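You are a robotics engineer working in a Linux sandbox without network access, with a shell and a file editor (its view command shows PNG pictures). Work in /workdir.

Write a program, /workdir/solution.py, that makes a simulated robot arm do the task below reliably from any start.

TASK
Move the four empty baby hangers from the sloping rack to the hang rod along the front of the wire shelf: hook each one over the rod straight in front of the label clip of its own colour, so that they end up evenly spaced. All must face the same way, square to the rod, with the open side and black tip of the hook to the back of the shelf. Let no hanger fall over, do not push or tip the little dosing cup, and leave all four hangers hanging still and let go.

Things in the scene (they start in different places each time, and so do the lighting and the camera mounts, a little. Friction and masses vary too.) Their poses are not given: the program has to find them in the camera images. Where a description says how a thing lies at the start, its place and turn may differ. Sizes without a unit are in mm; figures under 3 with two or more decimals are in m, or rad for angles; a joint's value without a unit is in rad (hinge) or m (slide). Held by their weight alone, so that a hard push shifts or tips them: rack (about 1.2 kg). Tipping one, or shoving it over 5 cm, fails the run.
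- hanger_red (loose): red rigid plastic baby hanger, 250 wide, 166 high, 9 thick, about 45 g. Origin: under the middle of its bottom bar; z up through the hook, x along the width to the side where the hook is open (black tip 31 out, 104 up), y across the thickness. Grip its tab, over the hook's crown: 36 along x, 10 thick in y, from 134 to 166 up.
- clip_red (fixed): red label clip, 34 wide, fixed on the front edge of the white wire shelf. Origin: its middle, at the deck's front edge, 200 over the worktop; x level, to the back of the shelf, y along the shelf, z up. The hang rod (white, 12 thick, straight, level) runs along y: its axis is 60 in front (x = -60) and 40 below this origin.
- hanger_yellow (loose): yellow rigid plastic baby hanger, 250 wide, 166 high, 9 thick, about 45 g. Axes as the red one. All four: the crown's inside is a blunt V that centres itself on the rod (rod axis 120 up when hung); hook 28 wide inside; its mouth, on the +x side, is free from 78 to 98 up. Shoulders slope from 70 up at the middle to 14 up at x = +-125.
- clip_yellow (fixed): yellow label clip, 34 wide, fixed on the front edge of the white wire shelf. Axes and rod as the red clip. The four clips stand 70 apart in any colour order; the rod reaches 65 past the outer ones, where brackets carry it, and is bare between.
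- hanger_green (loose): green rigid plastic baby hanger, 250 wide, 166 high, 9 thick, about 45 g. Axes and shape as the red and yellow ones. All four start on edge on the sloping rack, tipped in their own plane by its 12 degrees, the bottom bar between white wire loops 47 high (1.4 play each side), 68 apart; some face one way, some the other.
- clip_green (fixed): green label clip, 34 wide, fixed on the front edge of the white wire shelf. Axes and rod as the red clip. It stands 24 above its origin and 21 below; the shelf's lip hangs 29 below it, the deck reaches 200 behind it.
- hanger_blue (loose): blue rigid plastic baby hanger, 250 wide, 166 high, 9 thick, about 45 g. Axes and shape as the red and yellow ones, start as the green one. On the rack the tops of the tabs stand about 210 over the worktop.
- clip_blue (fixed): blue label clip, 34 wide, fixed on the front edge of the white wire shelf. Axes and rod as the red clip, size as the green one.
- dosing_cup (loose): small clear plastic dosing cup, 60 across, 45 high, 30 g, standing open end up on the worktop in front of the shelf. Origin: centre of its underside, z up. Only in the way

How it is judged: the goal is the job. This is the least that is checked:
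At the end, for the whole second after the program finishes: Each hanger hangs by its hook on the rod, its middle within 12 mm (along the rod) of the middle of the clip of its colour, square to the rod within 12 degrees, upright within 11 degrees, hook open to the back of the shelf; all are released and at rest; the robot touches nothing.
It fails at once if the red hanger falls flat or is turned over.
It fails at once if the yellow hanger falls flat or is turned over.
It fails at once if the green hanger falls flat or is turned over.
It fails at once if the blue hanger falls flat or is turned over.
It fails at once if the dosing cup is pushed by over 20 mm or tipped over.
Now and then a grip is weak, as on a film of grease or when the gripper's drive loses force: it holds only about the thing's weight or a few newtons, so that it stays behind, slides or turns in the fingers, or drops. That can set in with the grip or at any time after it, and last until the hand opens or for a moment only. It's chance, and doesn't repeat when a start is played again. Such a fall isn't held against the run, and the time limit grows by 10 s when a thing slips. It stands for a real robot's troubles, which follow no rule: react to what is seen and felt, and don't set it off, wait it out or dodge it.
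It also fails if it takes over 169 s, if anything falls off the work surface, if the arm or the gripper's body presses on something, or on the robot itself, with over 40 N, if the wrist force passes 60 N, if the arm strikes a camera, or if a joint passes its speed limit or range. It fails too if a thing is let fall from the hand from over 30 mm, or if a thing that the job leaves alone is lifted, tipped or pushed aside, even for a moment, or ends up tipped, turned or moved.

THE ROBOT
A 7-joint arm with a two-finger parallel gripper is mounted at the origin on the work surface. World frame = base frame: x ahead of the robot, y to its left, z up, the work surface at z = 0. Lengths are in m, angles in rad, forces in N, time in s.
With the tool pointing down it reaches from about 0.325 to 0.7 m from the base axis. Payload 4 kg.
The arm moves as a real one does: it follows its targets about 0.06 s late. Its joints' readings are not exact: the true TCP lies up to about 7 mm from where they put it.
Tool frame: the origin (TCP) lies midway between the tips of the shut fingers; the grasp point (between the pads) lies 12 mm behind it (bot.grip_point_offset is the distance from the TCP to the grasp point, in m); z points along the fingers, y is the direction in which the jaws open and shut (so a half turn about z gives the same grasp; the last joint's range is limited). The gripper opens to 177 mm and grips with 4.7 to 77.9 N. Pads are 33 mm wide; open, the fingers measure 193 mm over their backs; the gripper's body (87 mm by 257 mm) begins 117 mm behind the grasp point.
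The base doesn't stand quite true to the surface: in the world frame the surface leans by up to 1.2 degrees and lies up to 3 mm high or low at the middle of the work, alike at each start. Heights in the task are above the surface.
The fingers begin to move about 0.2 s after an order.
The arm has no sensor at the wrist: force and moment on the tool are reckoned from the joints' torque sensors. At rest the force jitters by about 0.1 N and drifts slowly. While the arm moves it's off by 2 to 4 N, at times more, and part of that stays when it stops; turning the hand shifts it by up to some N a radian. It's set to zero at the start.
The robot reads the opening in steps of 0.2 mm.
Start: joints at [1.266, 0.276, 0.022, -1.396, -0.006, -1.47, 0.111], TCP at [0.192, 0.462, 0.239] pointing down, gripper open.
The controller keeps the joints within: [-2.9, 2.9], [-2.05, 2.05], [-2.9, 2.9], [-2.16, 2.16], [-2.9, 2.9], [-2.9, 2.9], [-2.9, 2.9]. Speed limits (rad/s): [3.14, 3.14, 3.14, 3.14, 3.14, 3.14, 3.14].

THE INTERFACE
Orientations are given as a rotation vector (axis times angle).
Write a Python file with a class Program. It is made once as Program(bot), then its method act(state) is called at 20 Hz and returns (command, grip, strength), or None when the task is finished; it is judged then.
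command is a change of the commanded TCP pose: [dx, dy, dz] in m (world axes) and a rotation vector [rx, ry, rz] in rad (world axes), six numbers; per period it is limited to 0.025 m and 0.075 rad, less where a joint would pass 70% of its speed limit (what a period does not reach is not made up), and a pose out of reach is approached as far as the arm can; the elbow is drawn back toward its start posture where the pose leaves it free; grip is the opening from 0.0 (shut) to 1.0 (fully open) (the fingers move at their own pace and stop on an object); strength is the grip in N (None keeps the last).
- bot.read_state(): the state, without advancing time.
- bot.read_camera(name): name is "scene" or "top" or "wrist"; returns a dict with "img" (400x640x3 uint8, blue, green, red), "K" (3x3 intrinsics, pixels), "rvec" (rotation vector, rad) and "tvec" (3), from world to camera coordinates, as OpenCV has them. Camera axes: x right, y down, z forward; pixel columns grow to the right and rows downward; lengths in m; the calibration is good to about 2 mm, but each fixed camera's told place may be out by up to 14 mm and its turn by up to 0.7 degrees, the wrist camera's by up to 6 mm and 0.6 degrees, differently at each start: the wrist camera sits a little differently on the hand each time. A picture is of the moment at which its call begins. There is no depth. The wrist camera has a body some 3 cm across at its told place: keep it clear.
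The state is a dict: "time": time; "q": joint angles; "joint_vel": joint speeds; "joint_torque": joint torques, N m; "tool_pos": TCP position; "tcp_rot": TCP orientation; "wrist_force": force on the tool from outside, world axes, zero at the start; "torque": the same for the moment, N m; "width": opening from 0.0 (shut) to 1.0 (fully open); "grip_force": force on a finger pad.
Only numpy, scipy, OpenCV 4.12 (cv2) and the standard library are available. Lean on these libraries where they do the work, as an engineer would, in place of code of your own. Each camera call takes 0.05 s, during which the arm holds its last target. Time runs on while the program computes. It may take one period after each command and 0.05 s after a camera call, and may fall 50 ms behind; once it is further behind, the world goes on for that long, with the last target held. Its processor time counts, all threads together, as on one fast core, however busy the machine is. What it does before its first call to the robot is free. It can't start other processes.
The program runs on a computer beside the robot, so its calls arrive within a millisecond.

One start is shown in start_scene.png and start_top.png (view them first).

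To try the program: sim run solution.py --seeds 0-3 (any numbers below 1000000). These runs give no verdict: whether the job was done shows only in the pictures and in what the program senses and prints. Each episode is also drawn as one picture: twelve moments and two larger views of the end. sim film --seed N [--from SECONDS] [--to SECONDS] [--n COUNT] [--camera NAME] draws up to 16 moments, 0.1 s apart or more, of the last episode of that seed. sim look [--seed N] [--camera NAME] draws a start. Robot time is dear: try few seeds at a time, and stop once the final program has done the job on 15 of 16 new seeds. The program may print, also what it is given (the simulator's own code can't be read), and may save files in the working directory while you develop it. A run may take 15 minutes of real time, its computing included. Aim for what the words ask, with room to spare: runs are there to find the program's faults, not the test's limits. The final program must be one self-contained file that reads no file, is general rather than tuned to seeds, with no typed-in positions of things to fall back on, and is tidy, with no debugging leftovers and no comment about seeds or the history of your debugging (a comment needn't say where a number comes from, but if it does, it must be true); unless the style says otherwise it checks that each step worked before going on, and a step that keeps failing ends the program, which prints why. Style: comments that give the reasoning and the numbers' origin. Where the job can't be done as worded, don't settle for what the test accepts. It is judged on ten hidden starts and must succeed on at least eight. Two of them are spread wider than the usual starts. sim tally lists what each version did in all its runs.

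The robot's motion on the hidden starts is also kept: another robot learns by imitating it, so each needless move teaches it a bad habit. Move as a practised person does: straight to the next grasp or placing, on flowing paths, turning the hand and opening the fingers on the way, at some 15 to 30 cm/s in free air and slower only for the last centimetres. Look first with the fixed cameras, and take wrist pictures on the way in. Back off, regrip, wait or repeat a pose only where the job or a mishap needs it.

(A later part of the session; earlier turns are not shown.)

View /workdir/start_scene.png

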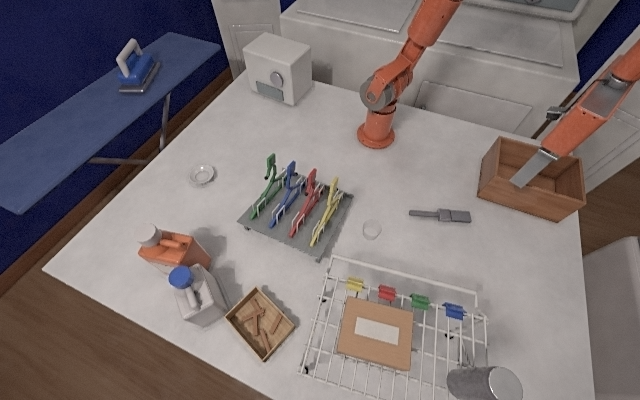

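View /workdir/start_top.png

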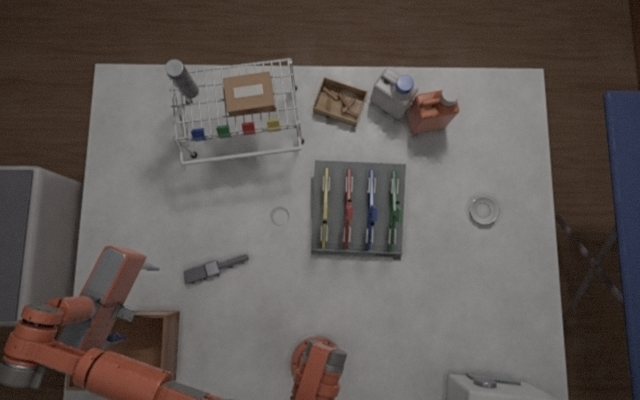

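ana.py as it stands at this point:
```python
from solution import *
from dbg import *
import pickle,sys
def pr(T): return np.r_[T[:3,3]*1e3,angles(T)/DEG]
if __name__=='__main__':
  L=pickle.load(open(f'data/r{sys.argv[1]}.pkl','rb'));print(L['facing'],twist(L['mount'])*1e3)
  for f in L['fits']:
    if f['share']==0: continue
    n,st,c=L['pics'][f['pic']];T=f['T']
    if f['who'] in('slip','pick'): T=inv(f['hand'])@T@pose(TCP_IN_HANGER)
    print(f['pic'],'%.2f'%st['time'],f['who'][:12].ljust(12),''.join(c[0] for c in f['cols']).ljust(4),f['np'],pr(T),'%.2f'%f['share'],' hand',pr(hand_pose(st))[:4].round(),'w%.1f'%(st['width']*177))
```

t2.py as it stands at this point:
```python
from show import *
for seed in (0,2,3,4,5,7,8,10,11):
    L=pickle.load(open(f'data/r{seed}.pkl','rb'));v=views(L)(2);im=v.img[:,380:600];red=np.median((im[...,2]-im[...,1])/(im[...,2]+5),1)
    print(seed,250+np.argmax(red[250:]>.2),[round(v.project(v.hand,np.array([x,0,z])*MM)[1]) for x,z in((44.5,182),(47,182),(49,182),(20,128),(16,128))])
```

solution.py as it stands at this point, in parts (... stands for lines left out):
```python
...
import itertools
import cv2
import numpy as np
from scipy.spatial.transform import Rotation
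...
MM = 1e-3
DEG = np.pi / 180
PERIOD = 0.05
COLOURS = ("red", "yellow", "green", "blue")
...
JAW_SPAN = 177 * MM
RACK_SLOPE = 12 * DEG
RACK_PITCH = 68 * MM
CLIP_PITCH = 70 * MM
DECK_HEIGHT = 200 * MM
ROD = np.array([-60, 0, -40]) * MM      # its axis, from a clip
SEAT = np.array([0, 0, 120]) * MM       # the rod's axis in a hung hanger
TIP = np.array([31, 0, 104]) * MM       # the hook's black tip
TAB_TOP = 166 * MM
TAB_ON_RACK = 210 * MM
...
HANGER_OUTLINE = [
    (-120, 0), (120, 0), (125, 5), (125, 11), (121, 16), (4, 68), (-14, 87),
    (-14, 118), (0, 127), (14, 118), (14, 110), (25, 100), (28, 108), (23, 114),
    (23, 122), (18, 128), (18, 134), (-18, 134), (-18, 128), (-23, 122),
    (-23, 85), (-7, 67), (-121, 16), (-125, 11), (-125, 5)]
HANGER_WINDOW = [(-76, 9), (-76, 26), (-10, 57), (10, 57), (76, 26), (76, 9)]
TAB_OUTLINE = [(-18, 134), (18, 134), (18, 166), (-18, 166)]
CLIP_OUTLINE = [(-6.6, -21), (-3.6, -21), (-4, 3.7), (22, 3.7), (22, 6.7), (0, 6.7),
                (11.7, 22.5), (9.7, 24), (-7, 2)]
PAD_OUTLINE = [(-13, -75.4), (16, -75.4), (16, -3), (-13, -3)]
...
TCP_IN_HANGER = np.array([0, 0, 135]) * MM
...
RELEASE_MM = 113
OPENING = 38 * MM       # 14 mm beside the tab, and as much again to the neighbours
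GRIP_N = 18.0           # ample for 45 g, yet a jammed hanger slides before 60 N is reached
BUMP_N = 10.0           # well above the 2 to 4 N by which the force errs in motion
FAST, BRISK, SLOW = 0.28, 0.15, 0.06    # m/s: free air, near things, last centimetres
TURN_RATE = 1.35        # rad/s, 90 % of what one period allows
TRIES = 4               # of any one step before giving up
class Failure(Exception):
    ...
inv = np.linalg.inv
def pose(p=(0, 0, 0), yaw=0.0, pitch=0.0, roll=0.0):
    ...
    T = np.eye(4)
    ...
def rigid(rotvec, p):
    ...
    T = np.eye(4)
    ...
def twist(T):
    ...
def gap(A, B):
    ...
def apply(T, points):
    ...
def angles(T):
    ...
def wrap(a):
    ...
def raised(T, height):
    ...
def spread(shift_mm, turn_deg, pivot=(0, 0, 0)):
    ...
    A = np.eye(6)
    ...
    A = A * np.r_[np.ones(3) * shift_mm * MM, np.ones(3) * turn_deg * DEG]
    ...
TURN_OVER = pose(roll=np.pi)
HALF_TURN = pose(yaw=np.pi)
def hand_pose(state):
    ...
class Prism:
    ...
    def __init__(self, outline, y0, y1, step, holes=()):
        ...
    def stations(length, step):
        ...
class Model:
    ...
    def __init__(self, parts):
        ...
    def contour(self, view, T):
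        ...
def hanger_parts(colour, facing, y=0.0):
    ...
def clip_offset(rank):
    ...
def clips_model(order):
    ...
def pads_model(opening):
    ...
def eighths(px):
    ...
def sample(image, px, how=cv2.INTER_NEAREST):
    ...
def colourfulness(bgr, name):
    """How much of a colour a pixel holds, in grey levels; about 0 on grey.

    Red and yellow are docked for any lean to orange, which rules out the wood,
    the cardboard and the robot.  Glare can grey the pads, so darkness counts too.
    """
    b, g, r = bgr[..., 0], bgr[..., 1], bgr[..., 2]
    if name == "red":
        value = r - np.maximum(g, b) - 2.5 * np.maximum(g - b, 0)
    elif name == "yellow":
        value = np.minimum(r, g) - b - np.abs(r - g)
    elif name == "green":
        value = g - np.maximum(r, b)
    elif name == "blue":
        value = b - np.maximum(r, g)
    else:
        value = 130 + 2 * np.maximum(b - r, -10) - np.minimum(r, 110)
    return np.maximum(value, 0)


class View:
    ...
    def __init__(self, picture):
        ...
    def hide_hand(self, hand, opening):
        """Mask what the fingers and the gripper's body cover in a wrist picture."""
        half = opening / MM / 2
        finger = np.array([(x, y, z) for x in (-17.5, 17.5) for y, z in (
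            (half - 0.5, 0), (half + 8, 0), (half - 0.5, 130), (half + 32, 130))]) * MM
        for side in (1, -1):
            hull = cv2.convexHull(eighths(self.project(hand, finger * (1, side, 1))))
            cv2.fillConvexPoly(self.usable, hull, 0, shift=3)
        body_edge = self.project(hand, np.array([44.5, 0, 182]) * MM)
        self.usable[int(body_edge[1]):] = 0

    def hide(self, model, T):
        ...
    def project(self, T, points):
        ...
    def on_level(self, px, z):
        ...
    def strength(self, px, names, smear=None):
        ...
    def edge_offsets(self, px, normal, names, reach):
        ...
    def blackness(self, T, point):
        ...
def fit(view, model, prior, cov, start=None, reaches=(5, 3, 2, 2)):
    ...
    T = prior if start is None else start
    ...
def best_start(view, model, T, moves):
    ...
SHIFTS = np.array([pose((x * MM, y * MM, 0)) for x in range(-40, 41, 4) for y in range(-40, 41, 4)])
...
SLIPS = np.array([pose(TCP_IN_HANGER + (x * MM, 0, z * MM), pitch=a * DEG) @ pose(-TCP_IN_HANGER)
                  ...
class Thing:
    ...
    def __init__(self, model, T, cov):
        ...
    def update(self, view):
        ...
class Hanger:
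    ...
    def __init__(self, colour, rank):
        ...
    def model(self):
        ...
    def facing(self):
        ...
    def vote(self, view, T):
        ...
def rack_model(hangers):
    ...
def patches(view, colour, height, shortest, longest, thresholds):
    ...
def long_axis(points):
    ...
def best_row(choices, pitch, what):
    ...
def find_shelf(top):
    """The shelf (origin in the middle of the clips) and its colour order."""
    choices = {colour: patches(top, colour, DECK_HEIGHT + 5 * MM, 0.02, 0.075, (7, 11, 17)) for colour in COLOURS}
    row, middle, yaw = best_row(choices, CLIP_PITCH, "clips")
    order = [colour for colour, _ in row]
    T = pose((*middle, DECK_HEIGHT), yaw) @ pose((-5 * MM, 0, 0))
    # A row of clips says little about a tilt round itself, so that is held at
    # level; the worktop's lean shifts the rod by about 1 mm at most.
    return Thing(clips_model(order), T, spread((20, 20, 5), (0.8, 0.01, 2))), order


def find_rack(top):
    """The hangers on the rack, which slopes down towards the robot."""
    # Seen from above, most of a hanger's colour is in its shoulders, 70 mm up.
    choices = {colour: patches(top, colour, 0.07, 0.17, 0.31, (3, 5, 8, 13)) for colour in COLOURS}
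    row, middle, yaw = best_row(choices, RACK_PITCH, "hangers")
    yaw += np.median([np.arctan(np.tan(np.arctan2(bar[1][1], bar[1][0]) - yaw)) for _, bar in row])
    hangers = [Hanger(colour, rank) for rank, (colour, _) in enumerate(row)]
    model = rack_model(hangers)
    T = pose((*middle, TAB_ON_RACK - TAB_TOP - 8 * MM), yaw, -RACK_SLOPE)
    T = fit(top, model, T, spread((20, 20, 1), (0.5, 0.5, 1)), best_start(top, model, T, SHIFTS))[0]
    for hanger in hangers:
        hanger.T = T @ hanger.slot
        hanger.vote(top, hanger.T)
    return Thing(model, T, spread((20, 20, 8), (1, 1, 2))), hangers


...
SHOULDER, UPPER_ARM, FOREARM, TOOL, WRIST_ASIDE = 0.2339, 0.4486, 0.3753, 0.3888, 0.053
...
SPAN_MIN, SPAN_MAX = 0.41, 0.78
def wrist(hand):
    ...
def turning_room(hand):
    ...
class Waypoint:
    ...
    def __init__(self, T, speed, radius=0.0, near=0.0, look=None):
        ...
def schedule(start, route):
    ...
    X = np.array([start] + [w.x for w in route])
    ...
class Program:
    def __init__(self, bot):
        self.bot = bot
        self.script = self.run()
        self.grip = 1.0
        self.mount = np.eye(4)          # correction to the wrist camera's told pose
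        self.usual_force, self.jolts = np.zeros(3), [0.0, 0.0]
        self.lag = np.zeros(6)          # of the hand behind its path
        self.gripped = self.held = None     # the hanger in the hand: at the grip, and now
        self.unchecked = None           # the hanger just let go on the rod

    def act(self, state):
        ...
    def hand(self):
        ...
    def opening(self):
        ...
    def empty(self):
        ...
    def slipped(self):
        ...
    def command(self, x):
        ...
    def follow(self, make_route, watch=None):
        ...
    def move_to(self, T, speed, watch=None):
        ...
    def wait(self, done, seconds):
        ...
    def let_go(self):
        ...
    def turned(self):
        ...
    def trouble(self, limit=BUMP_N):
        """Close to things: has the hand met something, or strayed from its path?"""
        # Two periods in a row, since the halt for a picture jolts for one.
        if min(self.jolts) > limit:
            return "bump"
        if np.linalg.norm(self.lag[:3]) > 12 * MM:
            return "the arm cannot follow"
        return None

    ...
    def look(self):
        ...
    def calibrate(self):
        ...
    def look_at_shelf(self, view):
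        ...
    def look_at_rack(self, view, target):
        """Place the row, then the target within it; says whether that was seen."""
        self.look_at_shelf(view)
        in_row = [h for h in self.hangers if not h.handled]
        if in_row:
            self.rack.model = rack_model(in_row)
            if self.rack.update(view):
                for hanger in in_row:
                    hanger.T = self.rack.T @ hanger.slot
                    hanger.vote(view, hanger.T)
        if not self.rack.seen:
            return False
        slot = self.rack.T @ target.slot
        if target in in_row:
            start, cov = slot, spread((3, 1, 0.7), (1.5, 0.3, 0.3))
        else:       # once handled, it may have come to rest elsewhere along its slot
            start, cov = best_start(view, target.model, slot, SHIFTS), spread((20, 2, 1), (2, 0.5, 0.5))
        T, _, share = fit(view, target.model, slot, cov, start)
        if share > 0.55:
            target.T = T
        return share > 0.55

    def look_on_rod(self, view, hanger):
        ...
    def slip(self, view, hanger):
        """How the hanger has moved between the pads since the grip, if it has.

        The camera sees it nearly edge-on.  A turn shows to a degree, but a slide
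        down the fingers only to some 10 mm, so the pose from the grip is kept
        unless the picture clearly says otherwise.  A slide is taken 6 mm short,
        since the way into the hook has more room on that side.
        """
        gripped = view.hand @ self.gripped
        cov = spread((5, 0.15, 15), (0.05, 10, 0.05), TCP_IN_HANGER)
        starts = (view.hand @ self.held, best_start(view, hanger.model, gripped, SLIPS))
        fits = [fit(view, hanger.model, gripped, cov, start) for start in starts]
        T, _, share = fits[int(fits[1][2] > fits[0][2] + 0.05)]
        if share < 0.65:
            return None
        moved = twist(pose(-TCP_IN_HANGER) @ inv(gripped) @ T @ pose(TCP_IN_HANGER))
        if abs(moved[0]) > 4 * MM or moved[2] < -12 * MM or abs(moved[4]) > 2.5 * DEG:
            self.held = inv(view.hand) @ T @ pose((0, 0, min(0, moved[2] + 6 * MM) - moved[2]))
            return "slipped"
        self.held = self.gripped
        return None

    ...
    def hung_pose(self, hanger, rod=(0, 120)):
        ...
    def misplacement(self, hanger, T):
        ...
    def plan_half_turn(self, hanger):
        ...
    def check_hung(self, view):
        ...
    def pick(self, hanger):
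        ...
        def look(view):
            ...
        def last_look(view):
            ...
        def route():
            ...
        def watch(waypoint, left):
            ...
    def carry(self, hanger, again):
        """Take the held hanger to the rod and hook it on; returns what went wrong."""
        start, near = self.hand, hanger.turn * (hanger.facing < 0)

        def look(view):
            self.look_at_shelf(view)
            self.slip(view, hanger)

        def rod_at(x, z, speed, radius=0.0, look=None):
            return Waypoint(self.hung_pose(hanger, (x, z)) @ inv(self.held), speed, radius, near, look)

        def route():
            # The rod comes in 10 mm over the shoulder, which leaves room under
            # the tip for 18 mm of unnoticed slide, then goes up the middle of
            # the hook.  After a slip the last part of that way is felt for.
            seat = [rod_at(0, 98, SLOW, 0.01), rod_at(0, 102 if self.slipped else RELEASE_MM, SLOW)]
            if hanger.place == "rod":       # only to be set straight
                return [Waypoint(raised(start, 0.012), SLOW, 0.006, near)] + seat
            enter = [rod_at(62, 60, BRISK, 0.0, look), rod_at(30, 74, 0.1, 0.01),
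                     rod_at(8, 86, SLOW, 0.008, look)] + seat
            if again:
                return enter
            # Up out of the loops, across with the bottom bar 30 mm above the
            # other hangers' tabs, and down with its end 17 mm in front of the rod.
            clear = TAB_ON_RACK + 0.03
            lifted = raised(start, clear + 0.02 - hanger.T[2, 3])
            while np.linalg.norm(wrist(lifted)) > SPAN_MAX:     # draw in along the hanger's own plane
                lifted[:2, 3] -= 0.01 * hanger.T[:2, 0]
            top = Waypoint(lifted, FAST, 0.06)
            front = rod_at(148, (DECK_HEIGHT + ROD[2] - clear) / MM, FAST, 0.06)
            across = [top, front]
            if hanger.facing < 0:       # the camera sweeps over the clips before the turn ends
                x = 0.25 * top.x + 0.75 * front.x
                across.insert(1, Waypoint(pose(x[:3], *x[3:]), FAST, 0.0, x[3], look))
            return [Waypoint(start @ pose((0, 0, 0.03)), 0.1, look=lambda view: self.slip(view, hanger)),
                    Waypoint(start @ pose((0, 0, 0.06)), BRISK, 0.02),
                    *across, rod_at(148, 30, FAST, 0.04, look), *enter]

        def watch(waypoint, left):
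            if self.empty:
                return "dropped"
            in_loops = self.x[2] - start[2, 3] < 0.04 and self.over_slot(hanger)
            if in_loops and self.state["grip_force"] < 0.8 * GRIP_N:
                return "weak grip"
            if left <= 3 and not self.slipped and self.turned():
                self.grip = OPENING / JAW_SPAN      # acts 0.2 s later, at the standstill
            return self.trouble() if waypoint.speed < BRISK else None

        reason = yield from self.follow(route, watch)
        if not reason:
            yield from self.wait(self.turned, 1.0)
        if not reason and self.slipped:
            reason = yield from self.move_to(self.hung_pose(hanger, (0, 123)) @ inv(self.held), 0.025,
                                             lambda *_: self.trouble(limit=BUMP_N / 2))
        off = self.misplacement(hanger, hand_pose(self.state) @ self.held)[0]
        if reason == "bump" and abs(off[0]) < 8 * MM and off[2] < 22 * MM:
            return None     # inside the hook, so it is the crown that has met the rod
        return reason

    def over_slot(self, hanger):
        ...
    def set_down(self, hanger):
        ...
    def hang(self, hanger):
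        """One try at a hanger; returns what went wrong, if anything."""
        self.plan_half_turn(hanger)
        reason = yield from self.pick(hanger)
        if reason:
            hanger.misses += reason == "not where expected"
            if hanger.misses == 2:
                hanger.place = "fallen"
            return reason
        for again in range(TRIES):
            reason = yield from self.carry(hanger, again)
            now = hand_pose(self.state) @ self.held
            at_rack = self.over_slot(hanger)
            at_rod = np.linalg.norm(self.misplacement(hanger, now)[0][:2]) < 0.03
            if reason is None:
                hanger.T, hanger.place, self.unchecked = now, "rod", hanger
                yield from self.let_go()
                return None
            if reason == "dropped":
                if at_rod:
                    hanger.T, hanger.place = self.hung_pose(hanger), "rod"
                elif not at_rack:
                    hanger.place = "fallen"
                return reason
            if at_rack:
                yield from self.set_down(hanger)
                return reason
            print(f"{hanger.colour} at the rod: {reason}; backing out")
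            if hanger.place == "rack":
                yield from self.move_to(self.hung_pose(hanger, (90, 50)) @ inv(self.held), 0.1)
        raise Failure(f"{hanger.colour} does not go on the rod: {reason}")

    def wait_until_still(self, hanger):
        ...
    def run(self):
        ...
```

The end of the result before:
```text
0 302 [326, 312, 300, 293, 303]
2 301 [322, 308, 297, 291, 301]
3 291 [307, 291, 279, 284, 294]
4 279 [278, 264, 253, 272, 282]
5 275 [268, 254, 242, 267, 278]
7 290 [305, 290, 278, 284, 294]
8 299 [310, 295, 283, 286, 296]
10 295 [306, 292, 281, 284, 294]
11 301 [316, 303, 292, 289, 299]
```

```bash
cd /workdir; python3 - <<'E'
s=open('solution.py').read()
def rep(a,b):
    global s
    assert a in s,a
    s=s.replace(a,b)
rep("np.array([44.5, 0, 182]) * MM","np.array([19, 0, 128]) * MM")
rep("value = g - np.maximum(r, b)","value = 1.4 * (g - np.maximum(r, b))       # the faintest of the four")
rep('''        if share > 0.55:
            target.T = T
        return share > 0.55''','''        if share > 0.45:
            target.T = T
        return share > 0.45''')
rep('''        off = self.misplacement(hanger, hand_pose(self.state) @ self.held)[0]
        if reason == "bump" and''','''        off = self.misplacement(hanger, hand_pose(self.state) @ self.held)[0]
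        if self.grip > 0:
            return None     # already letting go; the check on leaving will judge it
        if reason == "bump" and''')
rep('''    choices = {colour: patches(top, colour, DECK_HEIGHT + 5 * MM, 0.02, 0.075, (7, 11, 17)) for colour in COLOURS}''','''    choices = {colour: patches(top, colour, DECK_HEIGHT + 5 * MM, 0.02, 0.075, (7, 11, 17))
               for colour in COLOURS}''')
rep('''    T = pose((*middle, DECK_HEIGHT), yaw) @ pose((-5 * MM, 0, 0))''','''    T = pose((*middle, DECK_HEIGHT), yaw) @ pose((-5 * MM, 0, 0))      # a clip's bulk is behind its origin''')
rep('''    T = pose((*middle, TAB_ON_RACK - TAB_TOP - 8 * MM), yaw, -RACK_SLOPE)''','''    # Tipped by the slope, the tab's top corner is still about TAB_TOP above the origin.
    T = pose((*middle, TAB_ON_RACK - TAB_TOP), yaw, -RACK_SLOPE)''')
rep('''        """How the hanger has moved between the pads since the grip, if it has.''','''        """Follow the hanger between the pads; returns "slipped" if it has moved.''')
rep('''        if np.linalg.norm(self.lag[:3]) > 12 * MM:''','''        if np.linalg.norm(self.lag[:3]) > 12 * MM:''')
rep('''            if hanger.misses == 2:''','''            if hanger.misses >= 2:''')
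rep('''        self.grip = 1.0
''','''        self.grip = 1.0
        self.x = self.history = None    # the commanded hand pose, and its last few with their times
''')
open('solution.py','w').write(s)
E
cat > t2.py <<'E'
from ana import *
import glob
import solution as S
base=pickle.load(open('data/seed5.pkl','rb'))['top']
P=[(f,dict(base,img=cv2.imread(f))) for f in sorted(glob.glob('looks/*.png'))]+[(f,pickle.load(open(f,'rb'))['top']) for f in glob.glob('data/seed*.pkl')]+[(f,pickle.load(open(f,'rb'))['pics'][0][2]) for f in glob.glob('data/r*.pkl')]
n=0
for f,c in P:
    try: top=View(c);find_shelf(top);find_rack(top);n+=1
    except Failure as e: print(f,e)
print(n,len(P))
E
python3 t2.py; sed -n 620,750p solution.py; sed -n 985,1070p solution.py; awk 'length>112' solution.py; sim run solution.py --seeds 1000-1007
```

```text
102 102
    def act(self, state):
        self.state = state
        # The reckoned force drifts with the arm's motion, so only its quick
        # changes tell of a contact.
        self.jolts = self.jolts[1:] + [np.linalg.norm(state["wrist_force"] - self.usual_force)]
        self.usual_force += 0.1 * (state["wrist_force"] - self.usual_force)
        return next(self.script, None)

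    # ---- the arm

    @property
    def hand(self):
        """The commanded pose of the hand."""
        return pose(self.x[:3], *self.x[3:])

    @property
    def opening(self):
        return self.state["width"] * JAW_SPAN

    @property
    def empty(self):
        """Have the fingers shut further than the 9 mm thick hanger allows?"""
        return self.opening < 7 * MM

    @property
    def slipped(self):
        return self.held is not self.gripped

    def command(self, x):
        """One period towards the hand pose x (place, yaw, pitch, roll).

        The controller does not make up for what a period fails to reach, so a
        share of the difference to where the hand should be by now is added.
        """
        times, poses = np.array(self.history).T[0], np.array(self.history).T[1:]
        due = [np.interp(self.state["time"] - 0.06, times, column) for column in poses]
        self.lag = gap(hand_pose(self.state), pose(due[:3], *due[3:]))
        step, before = x - self.x, self.hand
        now = self.bot.read_state()["time"]
        self.history = self.history[-8:] + [np.r_[now + 1e-6, self.x]]
        self.x = self.x + step / max(1, np.linalg.norm(step[:3]) / 0.024, np.linalg.norm(step[3:]) / 0.073)
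        self.history.append(np.r_[now + PERIOD, self.x])
        gain = 0.1 * (min(self.jolts) < BUMP_N / 2)     # never against a contact
        return gap(before, self.hand) + gain * self.lag, self.grip, GRIP_N

    def follow(self, make_route, watch=None):
        """Run along make_route(), which is asked again after each picture.

        A waypoint's look(view), or watch(next waypoint, periods left), can end
        the move by returning a reason, which is handed back once the arm stands.
        """
        start, route = self.x, make_route()
        weights, passes = schedule(start, route)
        looks = {min(k, len(weights) - 2): w.look for k, w in zip(passes, route) if w.look}
        X = np.array([start] + [w.x for w in route])
        # A moved waypoint would make the hand jump: the jump is taken out and
        # then let in through two lags of about 0.1 s.
        jump, lagged = np.zeros(6), np.zeros(6)
        for k, row in enumerate(weights):
            reason = watch and watch(route[min(np.searchsorted(passes, k), len(route) - 1)], len(weights) - k)
            if k in looks and not reason:
                # The picture takes this period's place.
                reason = looks[k](self.look())
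                moved = np.array([start] + [w.x for w in make_route()])
                jump, lagged, X = jump + row @ (X - moved), lagged + row @ (X - moved), moved
                if not reason:
                    continue
            if reason:
                speed = self.x - self.history[-2][1:]
                for share in (0.0,) if reason == "bump" else (0.6, 0.35, 0.15, 0.0):
                    yield self.command(self.x + share * speed)
                return reason
            if k + 1 in looks:      # half of the step that the picture will cost
                row = (row + weights[k + 1]) / 2
            jump = 0.6 * jump
            lagged = lagged + 0.4 * (jump - lagged)
            yield self.command(row @ X + lagged)
        while np.abs(lagged[:3] + self.x[:3] - X[-1, :3]).max() > 0.5 * MM:
            lagged = 0.6 * lagged
            yield self.command(X[-1] + lagged)

    def move_to(self, T, speed, watch=None):
        """A straight move, turning the short way."""
        route = [Waypoint(T, speed, near=self.x[3])]
        return (yield from self.follow(lambda: route, watch))

    def wait(self, done, seconds):
        for _ in range(round(seconds / PERIOD)):
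            if done():
                return
            yield self.command(self.x)

    def let_go(self):
        self.grip = OPENING / JAW_SPAN
        yield from self.wait(lambda: self.opening > 20 * MM, 2.0)
        if self.opening <= 20 * MM:
            raise Failure("the fingers do not open")

    def turned(self):
        """The last degrees of a half turn can trail behind the command."""
        return abs(self.lag[5]) < 1.5 * DEG

    def trouble(self, limit=BUMP_N):
        """Close to things: has the hand met something, or strayed from its path?"""
        # Two periods in a row, since the halt for a picture jolts for one.
        if min(self.jolts) > limit:
            return "bump"
        if np.linalg.norm(self.lag[:3]) > 12 * MM:
            return "the arm cannot follow"
        return None

    # ---- the cameras

    def look(self):
        """A wrist picture, corrected for how the camera sits on the hand."""
        state = self.bot.read_state()
        view = View(self.bot.read_camera("wrist"))
        view.hand = hand_pose(state)
        tool = view.hand @ TURN_OVER
        view.T = view.T @ tool @ self.mount @ inv(tool)
        view.hide_hand(view.hand, state["width"] * JAW_SPAN)
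        return view

    def calibrate(self):
        """Find the camera's seat on the hand from where the open pads appear."""
        view = View(self.bot.read_camera("wrist"))
        view.T = view.T @ hand_pose(self.state) @ TURN_OVER
        mount, _, share = fit(view, pads_model(self.opening), np.eye(4), spread(4, 0.4),
                              reaches=(10, 6, 3, 2, 2))
        if share > 0.6:
            self.mount = mount
            yield from self.move_to(raised(hanger.T, 5 * MM) @ inv(self.held), SLOW,
                                    lambda *_: "dropped" if self.empty else self.trouble())

    def hang(self, hanger):
        """One try at a hanger; returns what went wrong, if anything."""
        self.plan_half_turn(hanger)
        reason = yield from self.pick(hanger)
        if reason:
            hanger.misses += reason == "not where expected"
            if hanger.misses >= 2:
                hanger.place = "fallen"
            return reason
        for again in range(TRIES):
            reason = yield from self.carry(hanger, again)
            now = hand_pose(self.state) @ self.held
            at_rack = self.over_slot(hanger)
            at_rod = np.linalg.norm(self.misplacement(hanger, now)[0][:2]) < 0.03
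            if reason is None:
                hanger.T, hanger.place, self.unchecked = now, "rod", hanger
                yield from self.let_go()
                return None
            if reason == "dropped":
                if at_rod:
                    hanger.T, hanger.place = self.hung_pose(hanger), "rod"
                elif not at_rack:
                    hanger.place = "fallen"
                return reason
            if at_rack:
                yield from self.set_down(hanger)
                return reason
            print(f"{hanger.colour} at the rod: {reason}; backing out")
            if hanger.place == "rack":
                yield from self.move_to(self.hung_pose(hanger, (90, 50)) @ inv(self.held), 0.1)
        raise Failure(f"{hanger.colour} does not go on the rod: {reason}")

    def wait_until_still(self, hanger):
        """Until three pictures, each a quarter swing apart, show it in one place."""
        marks, seen = np.array([(-125, 0, 0), (125, 0, 0), (0, 0, 166)]) * MM, []
        for _ in range(50):
            view = self.look()
            self.look_on_rod(view, hanger)
            seen = seen[-2:] + [hanger.T]
            if len(seen) == 3 and np.ptp([view.project(T, marks) for T in seen], axis=0).max() < 1.0:
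                return
            yield from self.wait(lambda: False, 0.1)
        print(f"{hanger.colour} is still swinging")

    def run(self):
        hand = hand_pose(self.state)
        self.x = np.r_[hand[:3, 3], angles(hand)]
        self.history = [np.r_[self.state["time"] - PERIOD, self.x]] * 2
        try:
            top = View(self.bot.read_camera("top"))
            self.shelf, self.order = find_shelf(top)
            self.rack, self.hangers = find_rack(top)
            self.calibrate()
            self.hangers.sort(key=lambda h: np.linalg.norm(h.T[:3, 3] - self.shelf.T[:3, 3]))
            while True:
                left = [h for h in self.hangers if h.place in ("rack", "rod") and h is not self.unchecked]
                if left:
                    hanger = left[0]
                    reason = yield from self.hang(hanger)
                elif self.unchecked:
                    hanger = self.unchecked
                    yield from self.move_to(raised(self.hand, 0.08), BRISK)
                    yield from self.wait_until_still(hanger)
                    reason = self.check_hung(self.look())
                else:
                    break
                if reason:
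                    print(f"{self.state['time']:.1f} s, going for {hanger.colour}: {reason}")
                    yield from self.let_go()
                    hanger.setbacks += 1
                    if hanger.setbacks > TRIES:
                        raise Failure(f"{hanger.colour} keeps failing: {reason}")
            fallen = [h.colour for h in self.hangers if h.place == "fallen"]
            print(f"Not hung, fallen: {', '.join(fallen)}" if fallen else "All four hang on the rod.")
        except Failure as failure:
            print("Stopped:", failure)
seed 1000: ran (42.62 s, 0.07 s of it while the program computed)
  peaks (forces smoothed over 0.04 s; joint_speed as a share of its limit): {'wrist_N': 7.85, 'joint_speed': 0.41}
  printed:
    green hangs 1 mm from its clip's middle, 0 deg off square
    yellow hangs 1 mm from its clip's middle, 0 deg off square
    red hangs 1 mm from its clip's middle, 0 deg off square
    blue hangs 2 mm from its clip's middle, 0 deg off square
    All four hang on the rod.
seed 1001: ran (42.62 s, 0.07 s of it while the program computed)
  peaks (forces smoothed over 0.04 s; joint_speed as a share of its limit): {'wrist_N': 7.12, 'joint_speed': 0.41}
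  printed:
    green hangs 1 mm from its clip's middle, 0 deg off square
    red hangs 0 mm from its clip's middle, 0 deg off square
    yellow hangs 3 mm from its clip's middle, 0 deg off square
    blue hangs 0 mm from its clip's middle, 0 deg off square
    All four hang on the rod.
seed 1002: ran (38.47 s, 0.07 s of it while the program computed)
  peaks (forces smoothed over 0.04 s; joint_speed as a share of its limit): {'wrist_N': 7.21, 'joint_speed': 0.65}
  printed:
    red hangs 1 mm from its clip's middle, 0 deg off square
    yellow hangs 2 mm from its clip's middle, 1 deg off square
    green hangs 1 mm from its clip's middle, 6 deg off square
    blue hangs 1 mm from its clip's middle, 1 deg off square
    All four hang on the rod.
seed 1003: ran (40.64 s, 0.09 s of it while the program computed)
  peaks (forces smoothed over 0.04 s; joint_speed as a share of its limit): {'wrist_N': 7.44, 'joint_speed': 0.53}
  printed:
    green hangs 0 mm from its clip's middle, 0 deg off square
    yellow hangs 0 mm from its clip's middle, 0 deg off square
    red hangs 0 mm from its clip's middle, 0 deg off square
    blue hangs 2 mm from its clip's middle, 0 deg off square
    All four hang on the rod.
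seed 1004: ran (43.23 s, 0.07 s of it while the program computed)
  peaks (forces smoothed over 0.04 s; joint_speed as a share of its limit): {'wrist_N': 7.91, 'joint_speed': 0.35}
  printed:
    green hangs 0 mm from its clip's middle, 0 deg off square
    red hangs 0 mm from its clip's middle, 0 deg off square
    yellow hangs 1 mm from its clip's middle, 0 deg off square
    blue hangs 1 mm from its clip's middle, 0 deg off square
    All four hang on the rod.
seed 1005: ran (42.26 s, 0.06 s of it while the program computed)
  peaks (forces smoothed over 0.04 s; joint_speed as a share of its limit): {'wrist_N': 5.6, 'joint_speed': 0.42}
  printed:
    green hangs 3 mm from its clip's middle, 0 deg off square
    yellow hangs 5 mm from its clip's middle, 1 deg off square
    red hangs 0 mm from its clip's middle, 0 deg off square
    blue hangs 5 mm from its clip's middle, 1 deg off square
    All four hang on the rod.
seed 1006: ran (45.53 s, 0.07 s of it while the program computed)
  peaks (forces smoothed over 0.04 s; joint_speed as a share of its limit): {'wrist_N': 7.91, 'joint_speed': 0.38}
  printed:
    blue hangs 2 mm from its clip's middle, 1 deg off square
    yellow hangs 3 mm from its clip's middle, 0 deg off square
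    red hangs 2 mm from its clip's middle, 0 deg off square
    green hangs 1 mm from its clip's middle, 0 deg off square
    All four hang on the rod.
seed 1007: ran (44.33 s, 0.07 s of it while the program computed)
  peaks (forces smoothed over 0.04 s; joint_speed as a share of its limit): {'wrist_N': 7.35, 'joint_speed': 0.36}
  printed:
    green hangs 1 mm from its clip's middle, 0 deg off square
    red hangs 0 mm from its clip's middle, 0 deg off square
    yellow hangs 2 mm from its clip's middle, 0 deg off square
    blue hangs 2 mm from its clip's middle, 0 deg off square
    All four hang on the rod.
seed 1000 drawn, picture: /workdir/pics/film_37_1000.png
seed 1001 drawn, picture: /workdir/pics/film_37_1001.png
seed 1002 drawn, picture: /workdir/pics/film_37_1002.png
seed 1003 drawn, picture: /workdir/pics/film_37_1003.png
seed 1004 drawn, picture: /workdir/pics/film_37_1004.png
seed 1005 drawn, picture: /workdir/pics/film_37_1005.png
seed 1006 drawn, picture: /workdir/pics/film_37_1006.png
seed 1007 drawn, picture: /workdir/pics/film_37_1007.png
8 run
```

```bash
cd /workdir && python3 -c "
import cv2,numpy as np
ims=[cv2.imread(f'pics/film_37_100{i}.png') for i in range(8)]
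print(ims[0].shape)
c=[i[675:] for i in ims]
cv2.imwrite('pics/e1.png',np.vstack(c[:4]));cv2.imwrite('pics/e2.png',np.vstack(c[4:]))
"; sim tally | tail -8
```

View /workdir/pics/e1.png

View /workdir/pics/e2.png

```text
(1125, 1200, 3)
version 2, probe1.py: 1 runs, on seeds 1; peak wrist force 2 N, highest fall 0 mm, largest shift of a thing to be left alone 0 mm
version 3, dev.py: 1 runs, on seeds 1; peak wrist force 6 N, highest fall 3 mm, largest shift of a thing to be left alone 0 mm
version 4, dev.py: 3 runs, on seeds 0,2-3; peak wrist force 25 N, highest fall 60 mm, largest shift of a thing to be left alone 1 mm
version 5, dev.py: 4 runs, on seeds 0,2-3,11; peak wrist force 26 N, highest fall 4 mm, largest shift of a thing to be left alone 13 mm
version 6, dev.py: 5 runs, on seeds 4,7-8,10-11; peak wrist force 18 N, highest fall 2 mm, largest shift of a thing to be left alone 0 mm
version 7, dev.py: 1 runs, on seeds 5; peak wrist force 37 N, highest fall 3 mm, largest shift of a thing to be left alone 0 mm
version 8, dev.py: 2 runs, on seeds 4,10; peak wrist force 7 N, highest fall 2 mm, largest shift of a thing to be left alone 0 mm
version 9, solution.py as it stands: 8 runs, on seeds 1000-1007; peak wrist force 8 N, highest fall 3 mm, largest shift of a thing to be left alone 0 mm
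```

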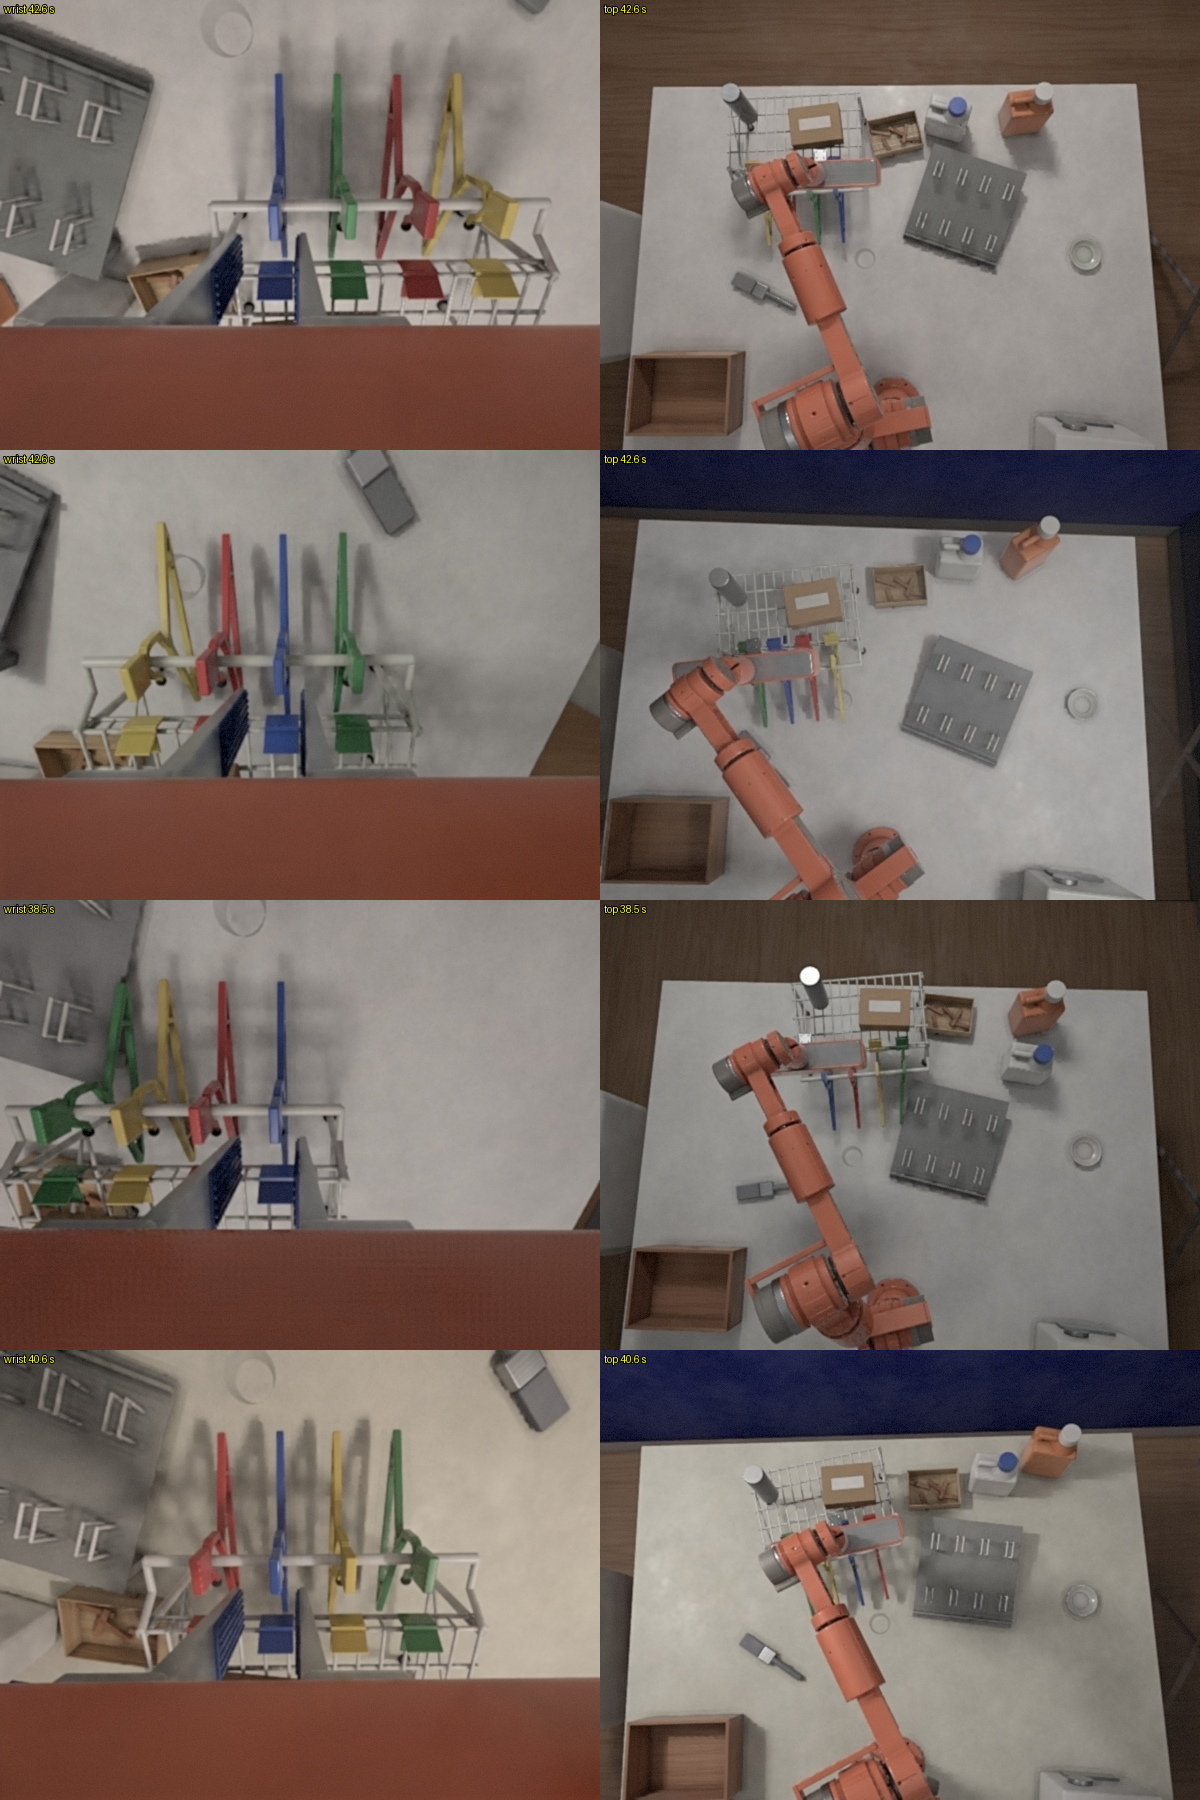

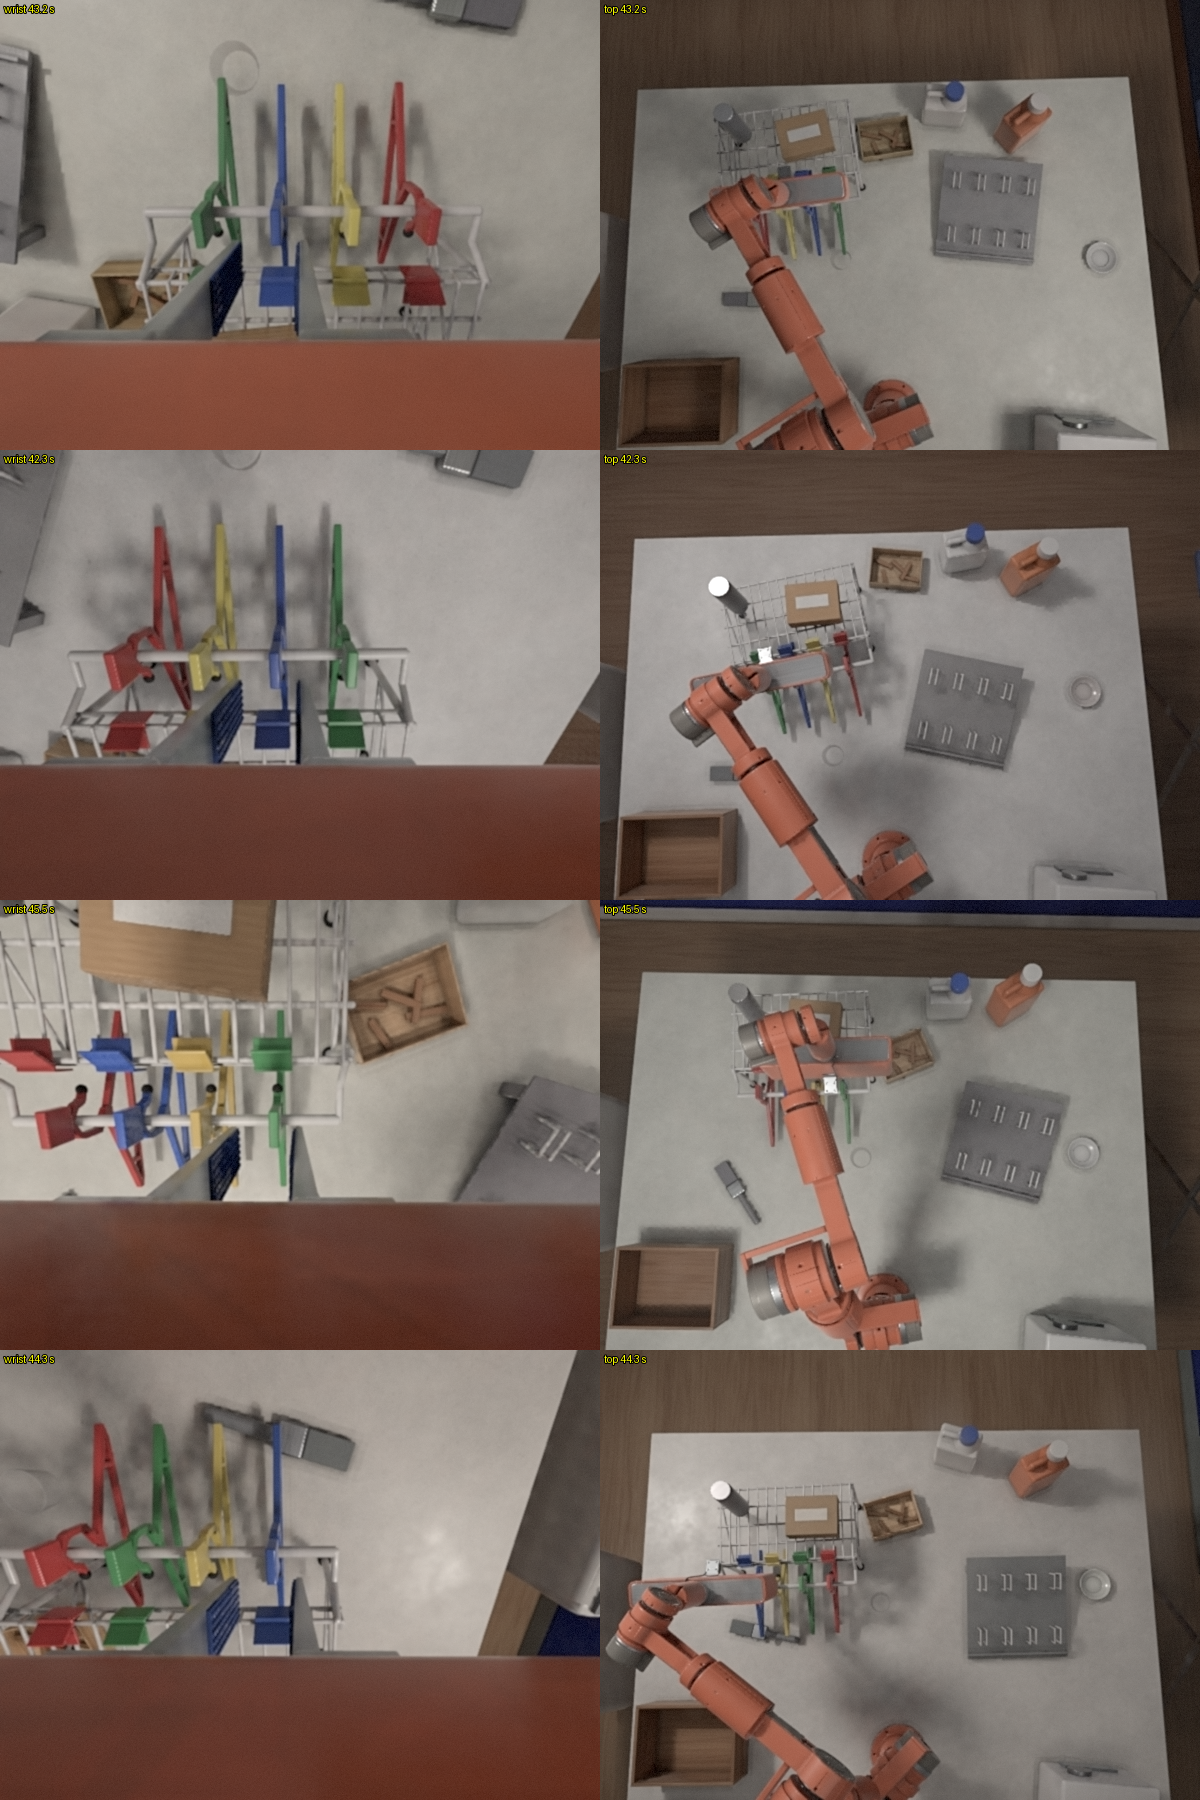

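```bash
cd /workdir && sim film --seed 1002 --camera scene --n 16; sim film --seed 1002 --camera top --n 16; ls -t pics | head -3
```

View /workdir/pics/film_37_1002.png

```text
picture: /workdir/pics/part_1_1002.png
picture: /workdir/pics/part_2_1002.png
part_2_1002.png
part_1_1002.png
e2.png
```

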